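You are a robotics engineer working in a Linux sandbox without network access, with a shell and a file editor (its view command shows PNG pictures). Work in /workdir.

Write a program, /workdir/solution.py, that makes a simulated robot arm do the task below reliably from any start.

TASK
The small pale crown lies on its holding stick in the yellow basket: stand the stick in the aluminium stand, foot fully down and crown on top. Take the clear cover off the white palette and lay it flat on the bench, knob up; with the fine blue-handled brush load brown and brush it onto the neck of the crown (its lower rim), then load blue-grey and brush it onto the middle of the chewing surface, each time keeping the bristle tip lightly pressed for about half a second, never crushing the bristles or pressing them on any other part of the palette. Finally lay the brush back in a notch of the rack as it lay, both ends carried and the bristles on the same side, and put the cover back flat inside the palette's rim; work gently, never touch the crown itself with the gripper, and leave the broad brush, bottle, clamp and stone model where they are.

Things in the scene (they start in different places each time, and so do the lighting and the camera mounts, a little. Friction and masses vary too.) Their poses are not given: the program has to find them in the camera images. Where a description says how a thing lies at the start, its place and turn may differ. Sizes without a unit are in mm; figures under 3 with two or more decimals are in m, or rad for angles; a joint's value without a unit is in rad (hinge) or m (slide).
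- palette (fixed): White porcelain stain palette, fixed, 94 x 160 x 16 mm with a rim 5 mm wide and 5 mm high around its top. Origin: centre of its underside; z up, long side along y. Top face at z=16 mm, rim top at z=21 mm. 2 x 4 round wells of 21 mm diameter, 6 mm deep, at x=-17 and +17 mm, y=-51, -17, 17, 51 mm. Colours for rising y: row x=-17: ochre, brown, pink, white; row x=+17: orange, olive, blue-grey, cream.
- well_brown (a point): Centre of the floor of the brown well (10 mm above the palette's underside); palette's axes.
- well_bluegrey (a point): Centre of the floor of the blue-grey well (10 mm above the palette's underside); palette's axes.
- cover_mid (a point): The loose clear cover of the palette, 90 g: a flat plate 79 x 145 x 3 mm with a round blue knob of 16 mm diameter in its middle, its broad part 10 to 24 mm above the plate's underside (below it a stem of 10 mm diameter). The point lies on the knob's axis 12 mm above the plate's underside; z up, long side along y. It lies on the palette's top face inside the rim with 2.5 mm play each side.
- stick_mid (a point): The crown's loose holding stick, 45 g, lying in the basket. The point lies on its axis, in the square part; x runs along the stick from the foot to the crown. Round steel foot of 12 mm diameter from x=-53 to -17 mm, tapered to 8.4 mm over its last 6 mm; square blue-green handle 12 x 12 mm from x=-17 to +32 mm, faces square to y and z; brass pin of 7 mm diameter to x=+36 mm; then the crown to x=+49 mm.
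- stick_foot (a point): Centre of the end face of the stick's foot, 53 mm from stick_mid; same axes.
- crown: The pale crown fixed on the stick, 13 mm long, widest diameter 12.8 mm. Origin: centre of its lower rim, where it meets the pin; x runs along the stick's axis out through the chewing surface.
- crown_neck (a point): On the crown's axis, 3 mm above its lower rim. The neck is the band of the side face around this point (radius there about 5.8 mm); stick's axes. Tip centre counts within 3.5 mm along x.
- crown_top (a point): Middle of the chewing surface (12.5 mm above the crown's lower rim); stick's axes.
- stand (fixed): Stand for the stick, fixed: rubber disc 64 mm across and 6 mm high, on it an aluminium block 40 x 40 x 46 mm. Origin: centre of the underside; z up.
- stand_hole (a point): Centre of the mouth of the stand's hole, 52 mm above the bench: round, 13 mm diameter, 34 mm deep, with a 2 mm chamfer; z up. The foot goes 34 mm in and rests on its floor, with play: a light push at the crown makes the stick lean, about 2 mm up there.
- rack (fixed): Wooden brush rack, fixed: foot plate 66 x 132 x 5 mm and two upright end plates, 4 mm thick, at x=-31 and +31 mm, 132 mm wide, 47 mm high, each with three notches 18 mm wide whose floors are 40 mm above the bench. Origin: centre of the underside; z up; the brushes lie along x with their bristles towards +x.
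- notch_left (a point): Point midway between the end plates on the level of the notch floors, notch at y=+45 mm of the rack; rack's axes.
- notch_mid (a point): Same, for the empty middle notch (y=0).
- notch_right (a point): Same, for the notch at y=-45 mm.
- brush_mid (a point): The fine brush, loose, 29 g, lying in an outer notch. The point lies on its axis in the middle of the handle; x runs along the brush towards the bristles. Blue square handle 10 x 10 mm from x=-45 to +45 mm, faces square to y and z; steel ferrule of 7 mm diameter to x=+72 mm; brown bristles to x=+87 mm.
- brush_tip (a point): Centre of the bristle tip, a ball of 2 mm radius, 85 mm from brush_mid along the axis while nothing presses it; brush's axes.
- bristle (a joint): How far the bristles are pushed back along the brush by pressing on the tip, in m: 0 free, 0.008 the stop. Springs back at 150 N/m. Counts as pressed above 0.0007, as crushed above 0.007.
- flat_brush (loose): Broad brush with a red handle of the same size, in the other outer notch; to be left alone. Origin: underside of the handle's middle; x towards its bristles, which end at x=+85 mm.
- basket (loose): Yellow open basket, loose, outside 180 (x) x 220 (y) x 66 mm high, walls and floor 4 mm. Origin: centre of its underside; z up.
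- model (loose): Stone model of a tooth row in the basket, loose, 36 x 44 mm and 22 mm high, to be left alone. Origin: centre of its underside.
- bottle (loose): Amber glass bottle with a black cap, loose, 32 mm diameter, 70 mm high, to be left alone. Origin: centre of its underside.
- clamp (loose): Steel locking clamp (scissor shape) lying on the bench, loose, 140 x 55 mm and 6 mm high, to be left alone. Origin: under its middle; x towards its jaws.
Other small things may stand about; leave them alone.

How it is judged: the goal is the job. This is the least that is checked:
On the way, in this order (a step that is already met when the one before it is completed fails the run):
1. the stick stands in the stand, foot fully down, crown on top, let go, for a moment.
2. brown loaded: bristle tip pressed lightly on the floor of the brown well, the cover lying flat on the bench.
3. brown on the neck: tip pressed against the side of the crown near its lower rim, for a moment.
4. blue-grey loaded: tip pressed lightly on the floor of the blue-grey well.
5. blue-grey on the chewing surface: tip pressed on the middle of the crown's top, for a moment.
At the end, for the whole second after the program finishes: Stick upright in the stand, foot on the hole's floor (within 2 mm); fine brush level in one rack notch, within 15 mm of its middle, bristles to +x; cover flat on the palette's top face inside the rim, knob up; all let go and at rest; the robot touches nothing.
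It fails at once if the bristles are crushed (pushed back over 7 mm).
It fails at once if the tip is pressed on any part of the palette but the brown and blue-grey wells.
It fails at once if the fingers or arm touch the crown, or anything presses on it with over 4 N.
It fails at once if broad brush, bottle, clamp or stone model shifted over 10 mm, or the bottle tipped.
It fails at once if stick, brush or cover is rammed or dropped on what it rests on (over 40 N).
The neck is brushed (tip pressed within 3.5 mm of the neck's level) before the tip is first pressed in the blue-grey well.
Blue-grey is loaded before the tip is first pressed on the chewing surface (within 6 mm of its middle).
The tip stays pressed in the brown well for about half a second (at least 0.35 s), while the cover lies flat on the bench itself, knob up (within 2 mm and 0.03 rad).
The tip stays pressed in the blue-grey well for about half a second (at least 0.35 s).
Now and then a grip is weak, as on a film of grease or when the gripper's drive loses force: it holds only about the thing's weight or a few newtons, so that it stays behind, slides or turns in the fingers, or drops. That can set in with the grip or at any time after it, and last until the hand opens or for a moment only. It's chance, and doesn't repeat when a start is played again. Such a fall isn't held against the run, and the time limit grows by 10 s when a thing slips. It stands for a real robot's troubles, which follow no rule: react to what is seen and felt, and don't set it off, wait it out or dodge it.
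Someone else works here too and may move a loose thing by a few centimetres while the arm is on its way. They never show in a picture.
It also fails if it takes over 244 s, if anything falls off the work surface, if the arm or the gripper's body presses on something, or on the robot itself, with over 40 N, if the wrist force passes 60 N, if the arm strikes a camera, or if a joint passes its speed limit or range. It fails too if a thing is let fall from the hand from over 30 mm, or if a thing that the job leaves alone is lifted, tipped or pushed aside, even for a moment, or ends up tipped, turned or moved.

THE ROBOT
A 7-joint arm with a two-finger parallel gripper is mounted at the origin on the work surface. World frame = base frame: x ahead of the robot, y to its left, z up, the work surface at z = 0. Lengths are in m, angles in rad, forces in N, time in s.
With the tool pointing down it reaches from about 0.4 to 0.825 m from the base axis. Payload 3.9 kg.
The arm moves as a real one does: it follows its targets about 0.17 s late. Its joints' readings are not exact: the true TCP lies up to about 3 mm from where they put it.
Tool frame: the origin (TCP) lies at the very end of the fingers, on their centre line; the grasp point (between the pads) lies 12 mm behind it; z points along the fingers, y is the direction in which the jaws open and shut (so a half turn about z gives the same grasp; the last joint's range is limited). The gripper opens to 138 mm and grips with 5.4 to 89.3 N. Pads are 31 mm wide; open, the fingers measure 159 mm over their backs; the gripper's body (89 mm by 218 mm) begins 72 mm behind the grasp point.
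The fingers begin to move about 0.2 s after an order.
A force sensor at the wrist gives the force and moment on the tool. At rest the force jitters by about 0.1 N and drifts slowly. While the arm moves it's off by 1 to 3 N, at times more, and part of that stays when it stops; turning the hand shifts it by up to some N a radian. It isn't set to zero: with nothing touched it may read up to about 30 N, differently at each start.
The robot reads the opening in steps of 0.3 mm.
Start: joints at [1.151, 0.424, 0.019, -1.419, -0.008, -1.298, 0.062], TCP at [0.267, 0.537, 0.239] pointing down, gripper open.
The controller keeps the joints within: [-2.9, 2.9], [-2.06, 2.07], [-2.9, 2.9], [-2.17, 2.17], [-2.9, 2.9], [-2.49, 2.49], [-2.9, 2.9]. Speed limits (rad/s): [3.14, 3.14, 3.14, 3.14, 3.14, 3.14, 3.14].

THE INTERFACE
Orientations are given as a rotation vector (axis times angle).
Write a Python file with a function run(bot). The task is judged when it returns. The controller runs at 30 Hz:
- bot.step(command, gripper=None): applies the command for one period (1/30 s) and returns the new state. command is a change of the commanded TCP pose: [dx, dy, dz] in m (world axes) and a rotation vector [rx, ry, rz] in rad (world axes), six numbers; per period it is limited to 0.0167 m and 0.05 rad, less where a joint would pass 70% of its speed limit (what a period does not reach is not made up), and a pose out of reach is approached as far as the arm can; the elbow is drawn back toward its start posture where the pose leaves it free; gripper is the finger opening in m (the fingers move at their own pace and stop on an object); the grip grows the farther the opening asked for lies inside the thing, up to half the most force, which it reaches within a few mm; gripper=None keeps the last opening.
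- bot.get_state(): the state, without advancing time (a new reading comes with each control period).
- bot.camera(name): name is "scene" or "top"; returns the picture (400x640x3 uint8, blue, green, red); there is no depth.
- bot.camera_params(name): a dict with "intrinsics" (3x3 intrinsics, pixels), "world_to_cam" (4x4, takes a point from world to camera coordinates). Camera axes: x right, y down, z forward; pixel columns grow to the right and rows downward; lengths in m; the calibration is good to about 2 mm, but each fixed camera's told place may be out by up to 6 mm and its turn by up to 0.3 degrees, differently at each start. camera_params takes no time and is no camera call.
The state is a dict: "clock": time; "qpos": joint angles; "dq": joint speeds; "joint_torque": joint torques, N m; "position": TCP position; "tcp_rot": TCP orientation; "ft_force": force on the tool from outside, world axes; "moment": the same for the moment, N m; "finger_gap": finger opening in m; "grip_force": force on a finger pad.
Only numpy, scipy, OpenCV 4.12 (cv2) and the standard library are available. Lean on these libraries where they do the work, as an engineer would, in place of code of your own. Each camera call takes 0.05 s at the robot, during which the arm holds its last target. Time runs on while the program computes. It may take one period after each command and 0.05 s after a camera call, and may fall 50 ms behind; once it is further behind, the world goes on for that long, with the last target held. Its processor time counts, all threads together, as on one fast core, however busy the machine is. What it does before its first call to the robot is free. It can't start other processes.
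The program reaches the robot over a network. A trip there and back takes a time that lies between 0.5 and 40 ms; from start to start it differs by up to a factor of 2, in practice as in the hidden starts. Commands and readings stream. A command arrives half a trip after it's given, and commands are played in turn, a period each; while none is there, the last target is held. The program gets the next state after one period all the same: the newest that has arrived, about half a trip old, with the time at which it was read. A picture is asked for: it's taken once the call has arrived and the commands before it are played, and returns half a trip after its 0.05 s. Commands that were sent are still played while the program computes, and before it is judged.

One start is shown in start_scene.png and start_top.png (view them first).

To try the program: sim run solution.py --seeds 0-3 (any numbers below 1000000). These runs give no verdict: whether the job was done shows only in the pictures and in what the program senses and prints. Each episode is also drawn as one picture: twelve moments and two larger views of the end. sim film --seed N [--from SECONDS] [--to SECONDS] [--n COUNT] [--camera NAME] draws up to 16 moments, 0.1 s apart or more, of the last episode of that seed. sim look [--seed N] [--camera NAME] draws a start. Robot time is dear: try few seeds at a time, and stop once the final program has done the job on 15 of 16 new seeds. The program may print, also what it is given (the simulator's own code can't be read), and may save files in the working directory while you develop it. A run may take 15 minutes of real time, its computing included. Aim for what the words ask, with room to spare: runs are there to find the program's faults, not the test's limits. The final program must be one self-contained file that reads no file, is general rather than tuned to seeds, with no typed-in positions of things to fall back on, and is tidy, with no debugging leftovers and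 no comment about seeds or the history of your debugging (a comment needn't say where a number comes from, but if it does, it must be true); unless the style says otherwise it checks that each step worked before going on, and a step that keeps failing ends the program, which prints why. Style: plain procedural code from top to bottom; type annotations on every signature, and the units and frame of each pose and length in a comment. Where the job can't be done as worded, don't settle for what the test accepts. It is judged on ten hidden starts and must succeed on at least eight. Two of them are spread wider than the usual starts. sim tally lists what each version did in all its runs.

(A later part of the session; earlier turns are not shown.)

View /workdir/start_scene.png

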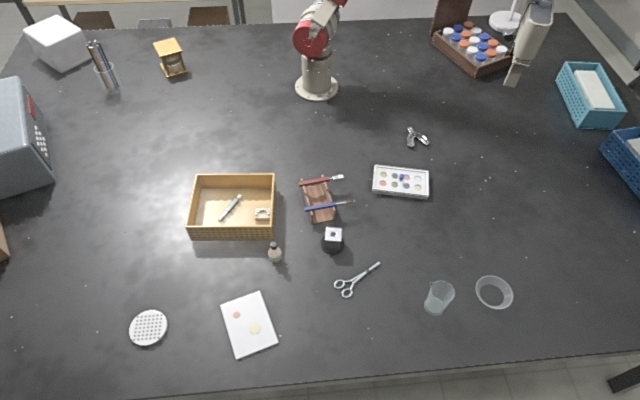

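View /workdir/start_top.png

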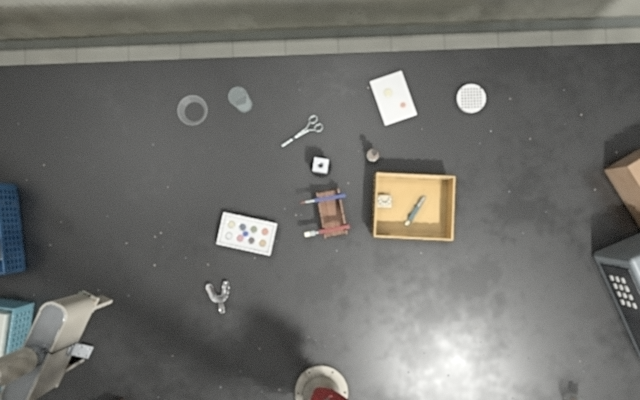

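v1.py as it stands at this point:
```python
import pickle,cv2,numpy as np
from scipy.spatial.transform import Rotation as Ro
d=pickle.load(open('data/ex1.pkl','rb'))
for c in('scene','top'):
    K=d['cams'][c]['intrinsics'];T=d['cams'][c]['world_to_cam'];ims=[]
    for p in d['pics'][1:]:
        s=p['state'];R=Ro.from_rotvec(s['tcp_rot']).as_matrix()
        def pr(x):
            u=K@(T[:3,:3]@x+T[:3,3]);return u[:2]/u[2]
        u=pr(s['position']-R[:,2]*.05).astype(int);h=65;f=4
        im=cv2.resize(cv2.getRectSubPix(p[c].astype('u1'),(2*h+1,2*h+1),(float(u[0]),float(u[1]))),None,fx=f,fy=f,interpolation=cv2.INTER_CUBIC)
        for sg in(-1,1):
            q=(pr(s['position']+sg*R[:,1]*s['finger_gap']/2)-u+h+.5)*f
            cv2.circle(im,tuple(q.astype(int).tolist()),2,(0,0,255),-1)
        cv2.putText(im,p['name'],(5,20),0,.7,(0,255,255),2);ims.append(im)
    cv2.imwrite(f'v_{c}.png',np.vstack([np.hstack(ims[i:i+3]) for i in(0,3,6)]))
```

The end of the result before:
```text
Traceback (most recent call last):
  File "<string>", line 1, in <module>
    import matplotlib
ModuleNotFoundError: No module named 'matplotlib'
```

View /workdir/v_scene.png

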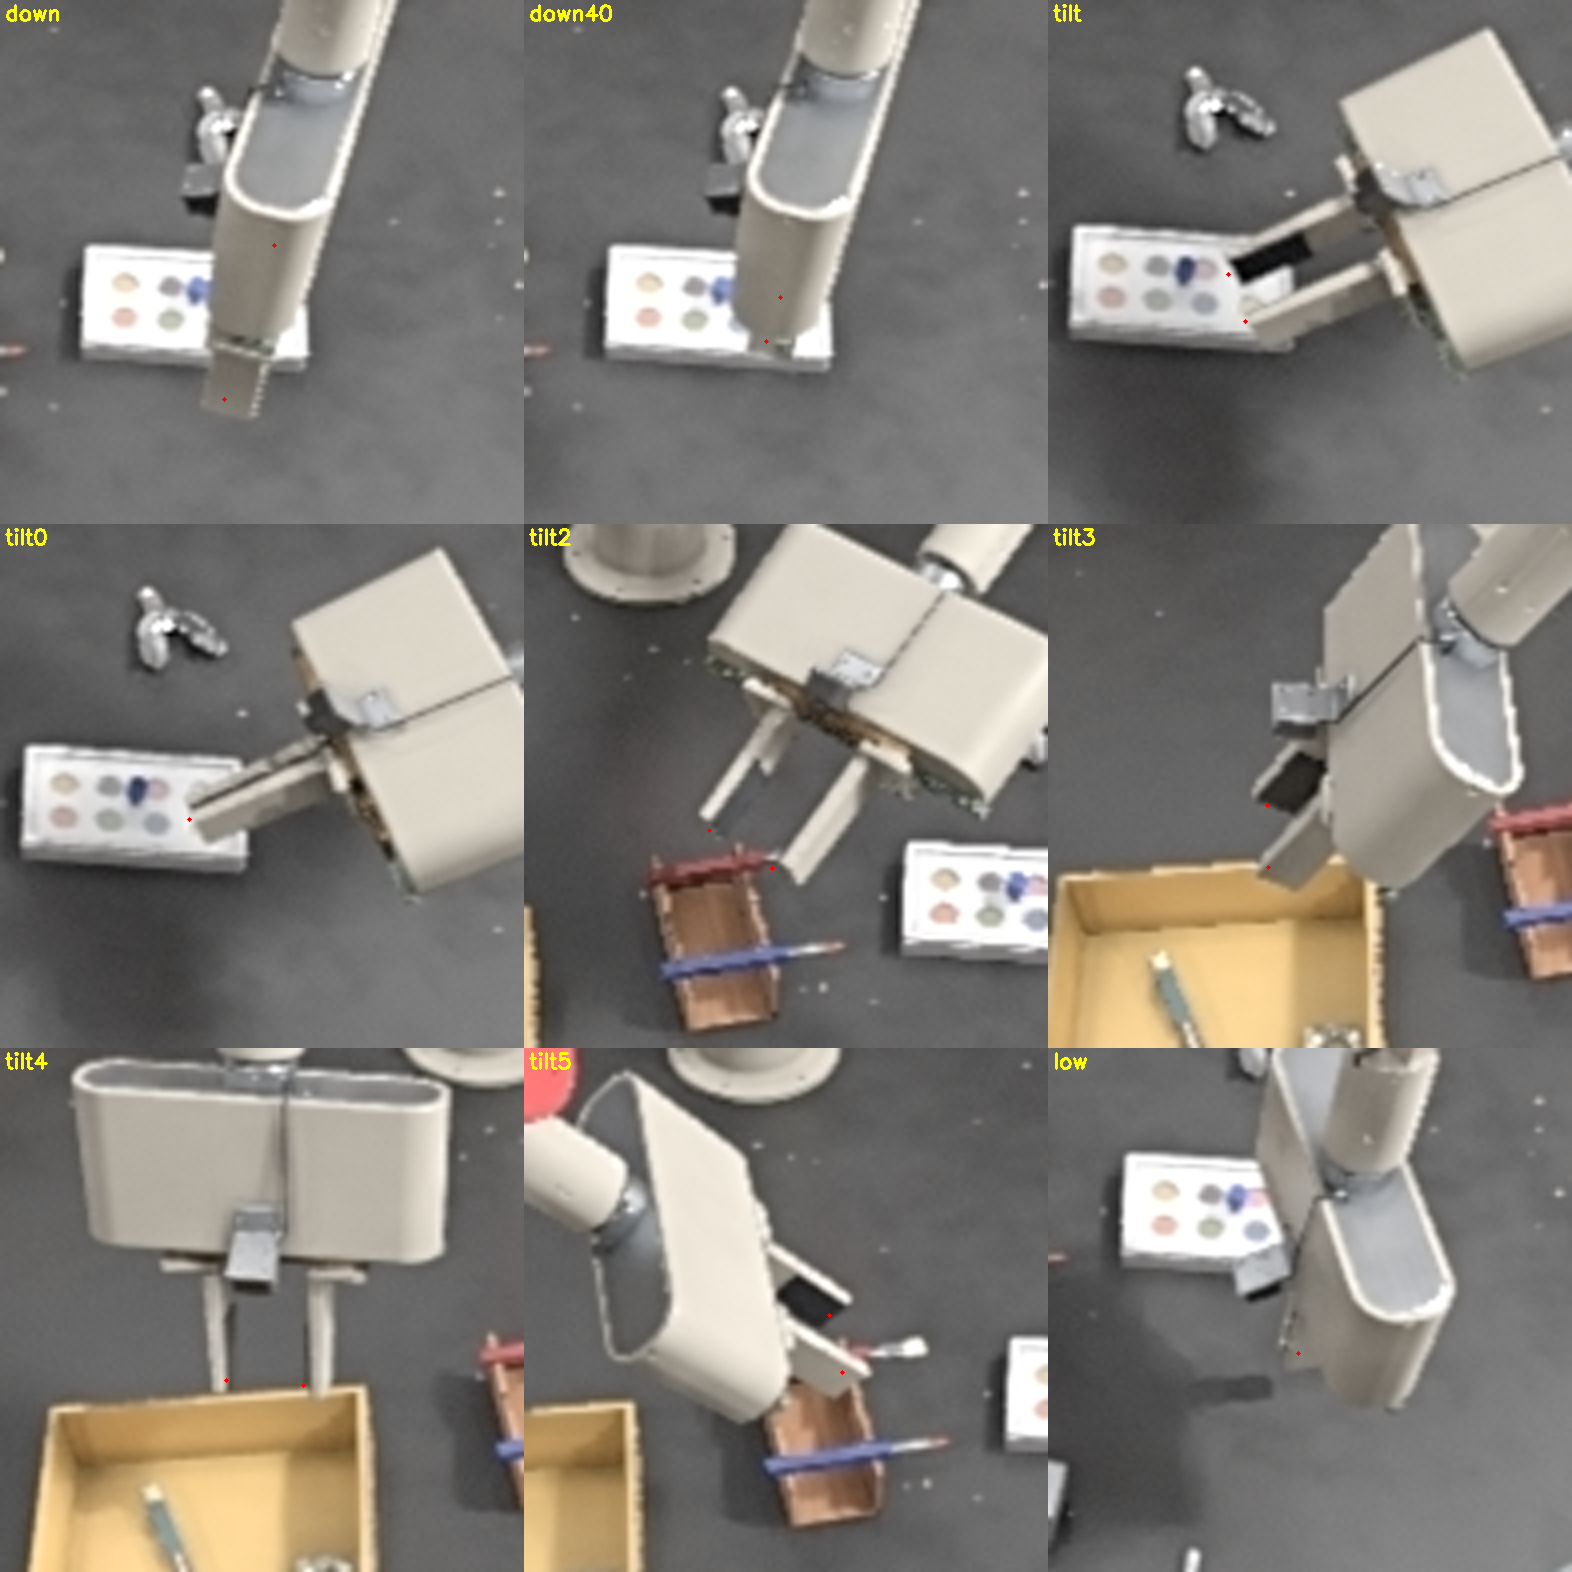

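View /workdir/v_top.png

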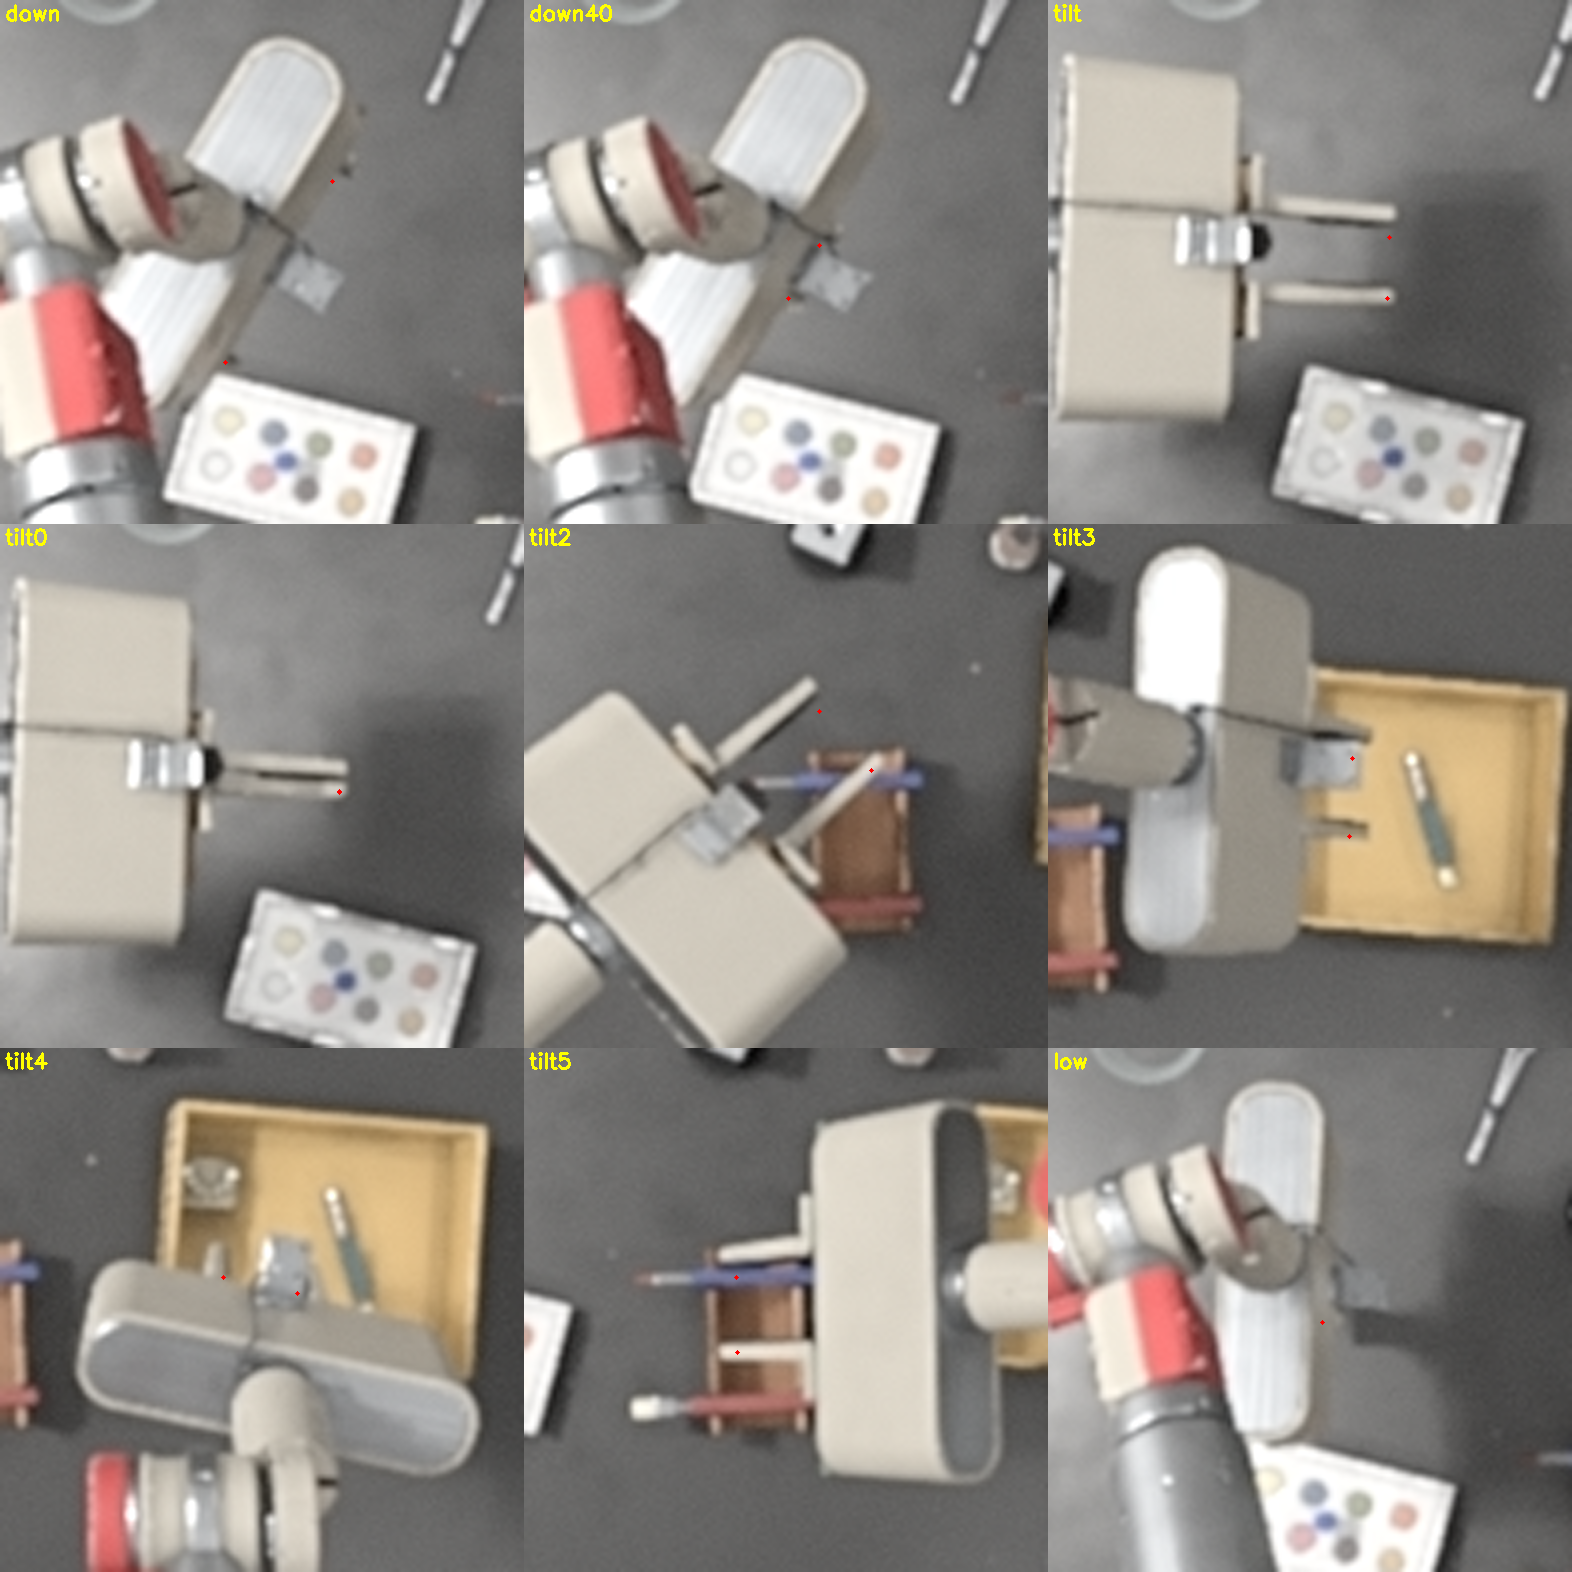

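```bash
cd /workdir; cat > plot.py <<'E'
import numpy as np,cv2
def plot(name,t,rows,W=1600,H=220):
    out=[]
    for title,Y in rows:
        Y=np.asarray(Y,float).reshape(len(t),-1);im=np.full((H,W,3),255,'u1');lo,hi=Y.min(),Y.max()+1e-9
        st=10**np.floor(np.log10((hi-lo)/2.5)); st*= 5 if (hi-lo)/st>15 else 2 if (hi-lo)/st>8 else 1
        for g in np.arange(np.ceil(lo/st)*st,hi,st):
            y=int(H-8-(g-lo)/(hi-lo)*(H-16));cv2.line(im,(0,y),(W,y),(220,220,220));cv2.putText(im,'%.4g'%g,(0,y),0,.4,(0,0,0))
        ts=max(1,int((t[-1]-t[0])/25))
        for g in np.arange(np.ceil(t[0]),t[-1],ts):
            x=int((g-t[0])/(t[-1]-t[0])*W);cv2.line(im,(x,0),(x,H),(230,230,230));cv2.putText(im,'%d'%g,(x,H-2),0,.4,(0,0,0))
        for k in range(Y.shape[1]):
            p=np.c_[(t-t[0])/(t[-1]-t[0])*W,H-8-(Y[:,k]-lo)/(hi-lo)*(H-16)].astype('i4')
            cv2.polylines(im,[p],False,[(0,0,220),(0,160,0),(220,0,0),(0,0,0),(200,0,200),(0,160,200),(160,160,0)][k%7],1,cv2.LINE_AA)
        cv2.putText(im,title,(60,14),0,.5,(0,0,0));cv2.line(im,(0,H-1),(W,H-1),(0,0,0));out.append(im)
    cv2.imwrite(name,np.vstack(out))
E
cat > a1.py <<'E'
import pickle,numpy as np
from plot import plot
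from scipy.spatial.transform import Rotation as Ro
from scipy.optimize import least_squares
np.set_printoptions(precision=4,suppress=True,linewidth=160)
L=pickle.load(open('data/ex1.pkl','rb'))['log'];g=lambda k:np.array([l[k] for l in L])
t,F,M,p,cp,q,r,cr=map(g,('clock','ft_force','moment','position','cp','qpos','tcp_rot','cr'))
i=[l['tag'] for l in L].index('rest');j=[l['tag'] for l in L].index('app')
plot('p1.png',t,[('F',F-F[0]),('M',M-M[0]),('err mm',(p-cp).clip(-.005,.005)*1e3),('q',q),('gap',g('finger_gap'))])
s=slice(i,j);s2=slice(j,None)
plot('p2.png',t[s],[('pos',np.c_[p[s]-cp[i],(cp[s]-cp[i])[:,1:]]*1e3)]+[('F%d'%k,(F[s]-F[i:i+50].mean(0))[:,k]) for k in range(3)]+[('M',M[s]-M[i:i+50].mean(0))])
plot('p3.png',t[s2],[('z',np.c_[p[s2,2],cp[s2,2]].clip(-1,.013)*1e3),('F',F[s2]-F[j+20])])
print(F[i+20:i+60].std(0),M[i+20:i+60].std(0),p[i+20:i+60].std(0)*1e3)
ax0=np.array([[0,0,1],[0,1,0],[0,0,1],[0,-1,0],[0,0,1],[0,-1,0],[0,0,1.]])
def fk(x,q):
    R=Ro.identity(len(q));P=np.zeros((len(q),3))
    off=np.zeros((8,3));off[1]=[x[0],0,x[1]];off[3]=[x[2],x[3],x[4]];off[5]=[x[5],x[6],x[7]];off[7]=[x[8],x[9],x[10]];off[2]=[x[12],x[13],0];off[4]=[x[14],0,0];off[6]=[x[15],0,0]
    for k in range(7):
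        P=P+R.apply(off[k]);R=R*Ro.from_rotvec(q[:,k:k+1]*ax0[k])
    return P+R.apply(off[7]),R*Ro.from_rotvec([0,0,x[11]])
def res(x):
    P,R=fk(x,q[:1200:5]);return np.r_[(P-p[:1200:5]).ravel(),(R.inv()*Ro.from_rotvec(r[:1200:5])).as_rotvec().ravel(),x*1e-5]
o=least_squares(res,np.r_[0,.35,0,0,.4,0,0,.4,0,0,.3,1,0,0,0,0]);print(o.x,abs(o.fun).max())
E
python3 a1.py
```

View /workdir/p1.png

View /workdir/p2.png

View /workdir/p3.png

```text
[0.1191 0.0977 0.0929] [0.0031 0.0043 0.0029] [0.1828 0.0679 0.1295]
[ 0.      0.2339  0.     -0.057   0.5019  0.     -0.0414  0.4061 -0.     -0.      0.3428  3.1416 -0.      0.0656 -0.     -0.    ] 3.141592653588484e-05
```

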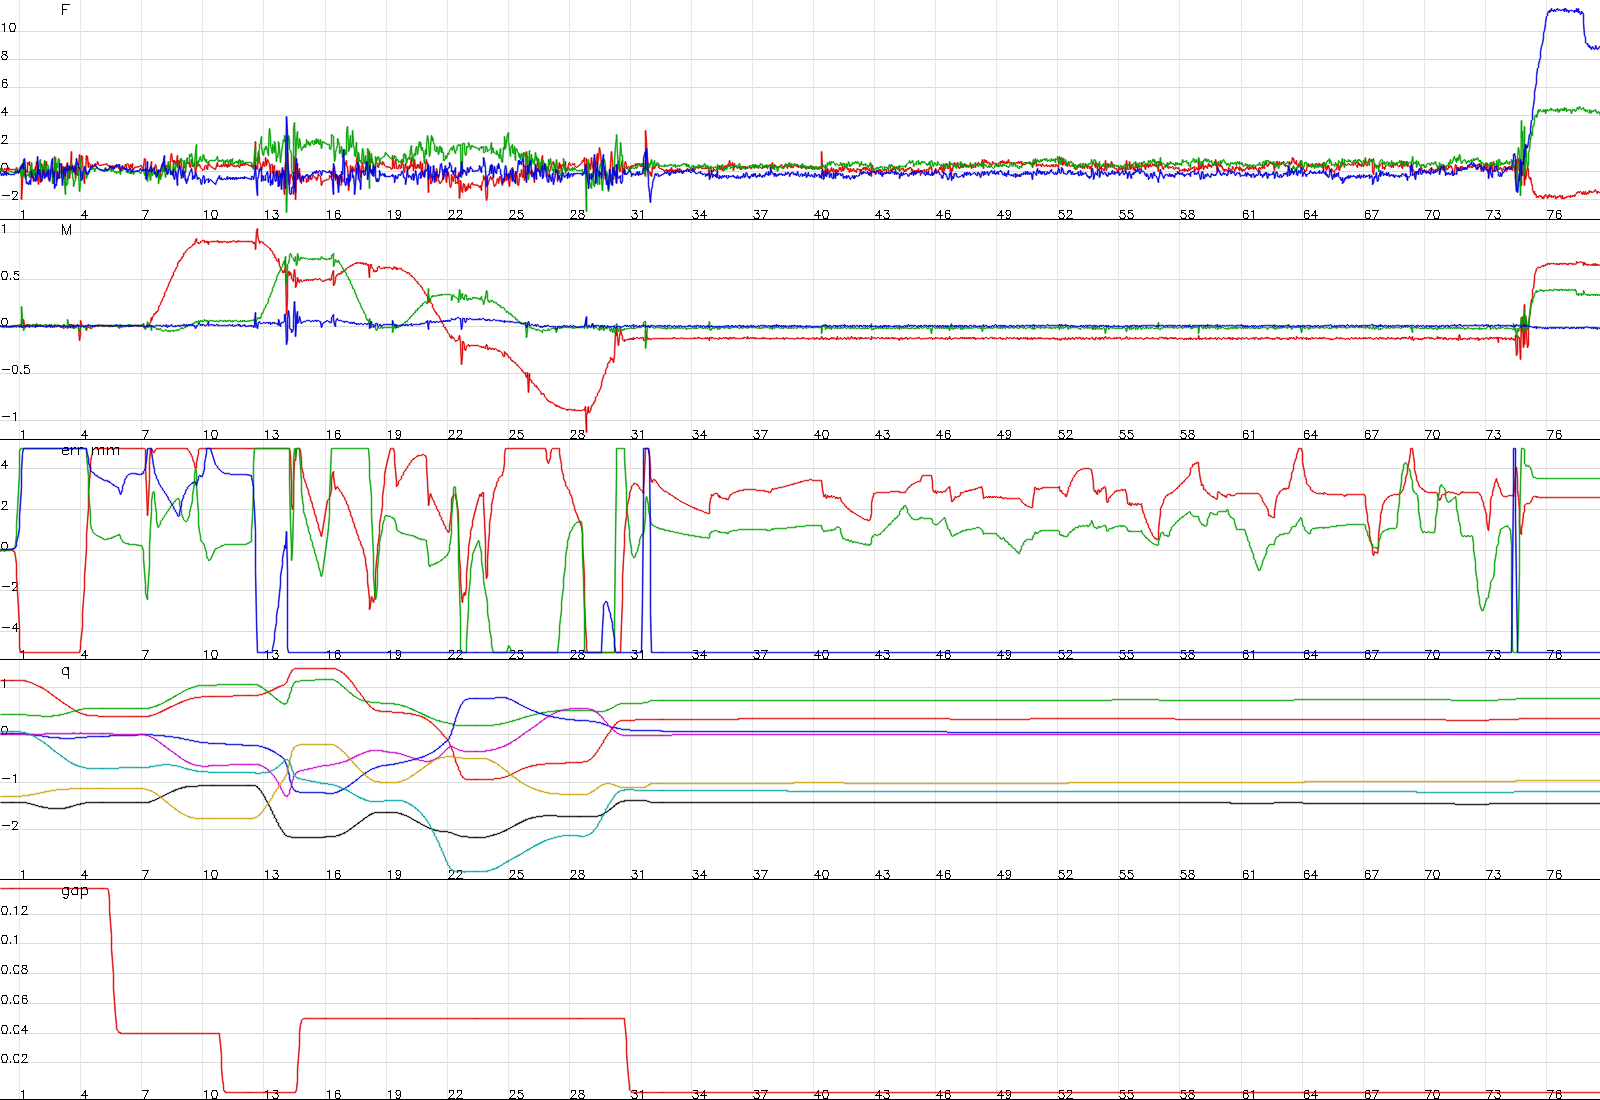

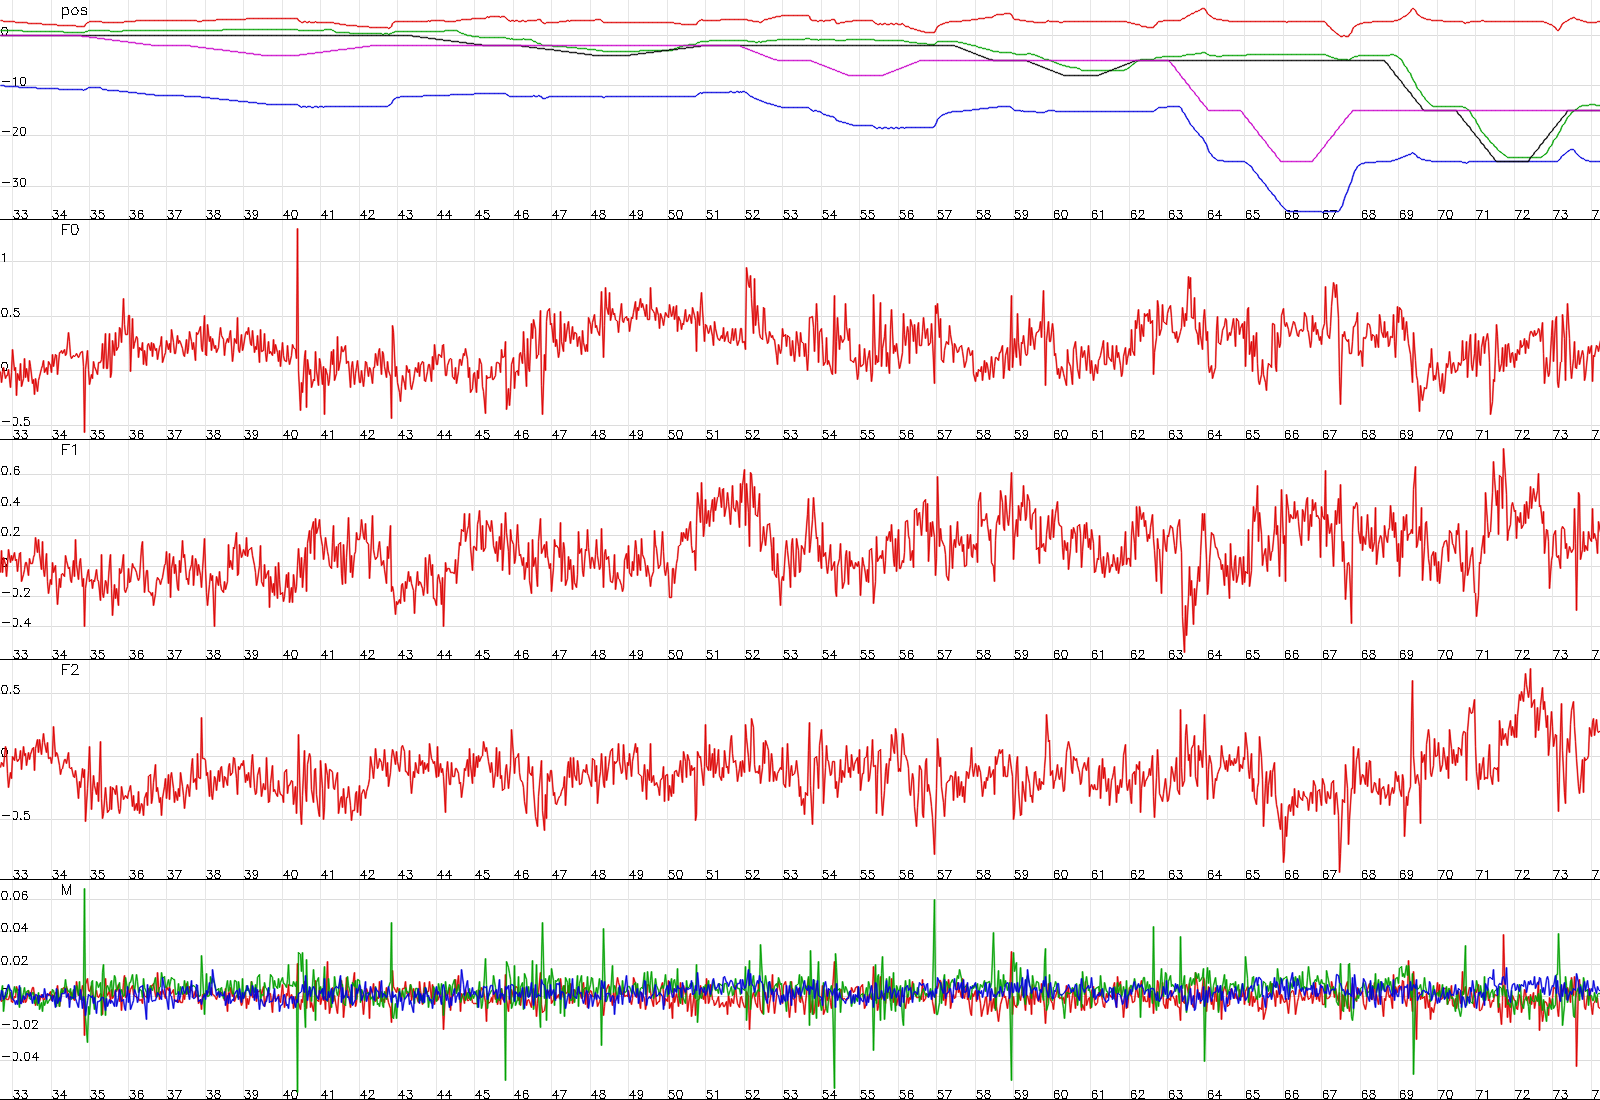

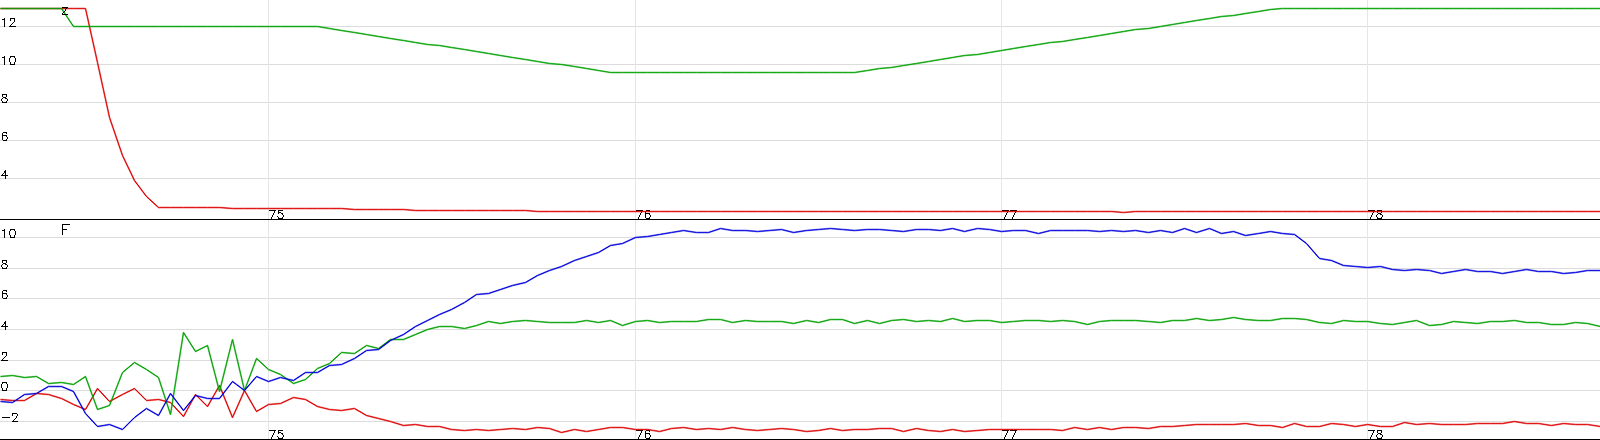

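```bash
cd /workdir; cat > a2.py <<'E'
import pickle,cv2,numpy as np
def ortho(d,c,z,x0,x1,y0,y1,r):
    P=d[c+'_p']['intrinsics']@d[c+'_p']['world_to_cam'][:3]
    H=P@np.array([[0,-r,x1],[-r,0,y1],[0,0,z],[0,0,1]])
    return cv2.warpPerspective(np.mean(d[c],0).astype('u1'),H,(int((y1-y0)/r),int((x1-x0)/r)),flags=cv2.WARP_INVERSE_MAP|cv2.INTER_CUBIC)
ims=[]
for s in(0,18):
    d=pickle.load(open(f'data/s{s}.pkl','rb'))
    print(np.std(np.array(d['top'],float),0).mean(),np.std(np.array(d['scene'],float),0).mean(),[i.mean().round(2) for i in d['top']],np.linalg.inv(d['top_p']['world_to_cam'])[:3,3],np.linalg.inv(d['scene_p']['world_to_cam'])[:3,3])
    row=[]
    for c in('top','scene'):
        im=ortho(d,c,0,.1,1.,-.6,.6,.0015)
        for x in np.arange(.2,1,.1): cv2.putText(im,'%.1f'%x,(0,int((1-x)/.0015)),0,.5,(0,255,255))
        for y in np.arange(-.5,.6,.1): cv2.putText(im,'%.1f'%y,(int((.6-y)/.0015),12),0,.5,(0,255,255))
        row.append(im)
    ims.append(np.hstack(row))
cv2.imwrite('o.png',np.vstack(ims))
E
python3 a2.py
```

View /workdir/o.png

```text
1.4439055728975734 1.226789438152553 [np.float64(124.46), np.float64(124.46), np.float64(124.46), np.float64(124.46)] [ 0.51062673 -0.0382906   1.19928498] [ 1.24311446 -0.12934063  0.97294623]
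1.4066018834391696 1.2178584768315595 [np.float64(125.66), np.float64(125.75), np.float64(125.65), np.float64(125.66)] [ 0.51377537 -0.04506418  1.22349729] [ 1.25552176 -0.12585332  0.93874779]
```

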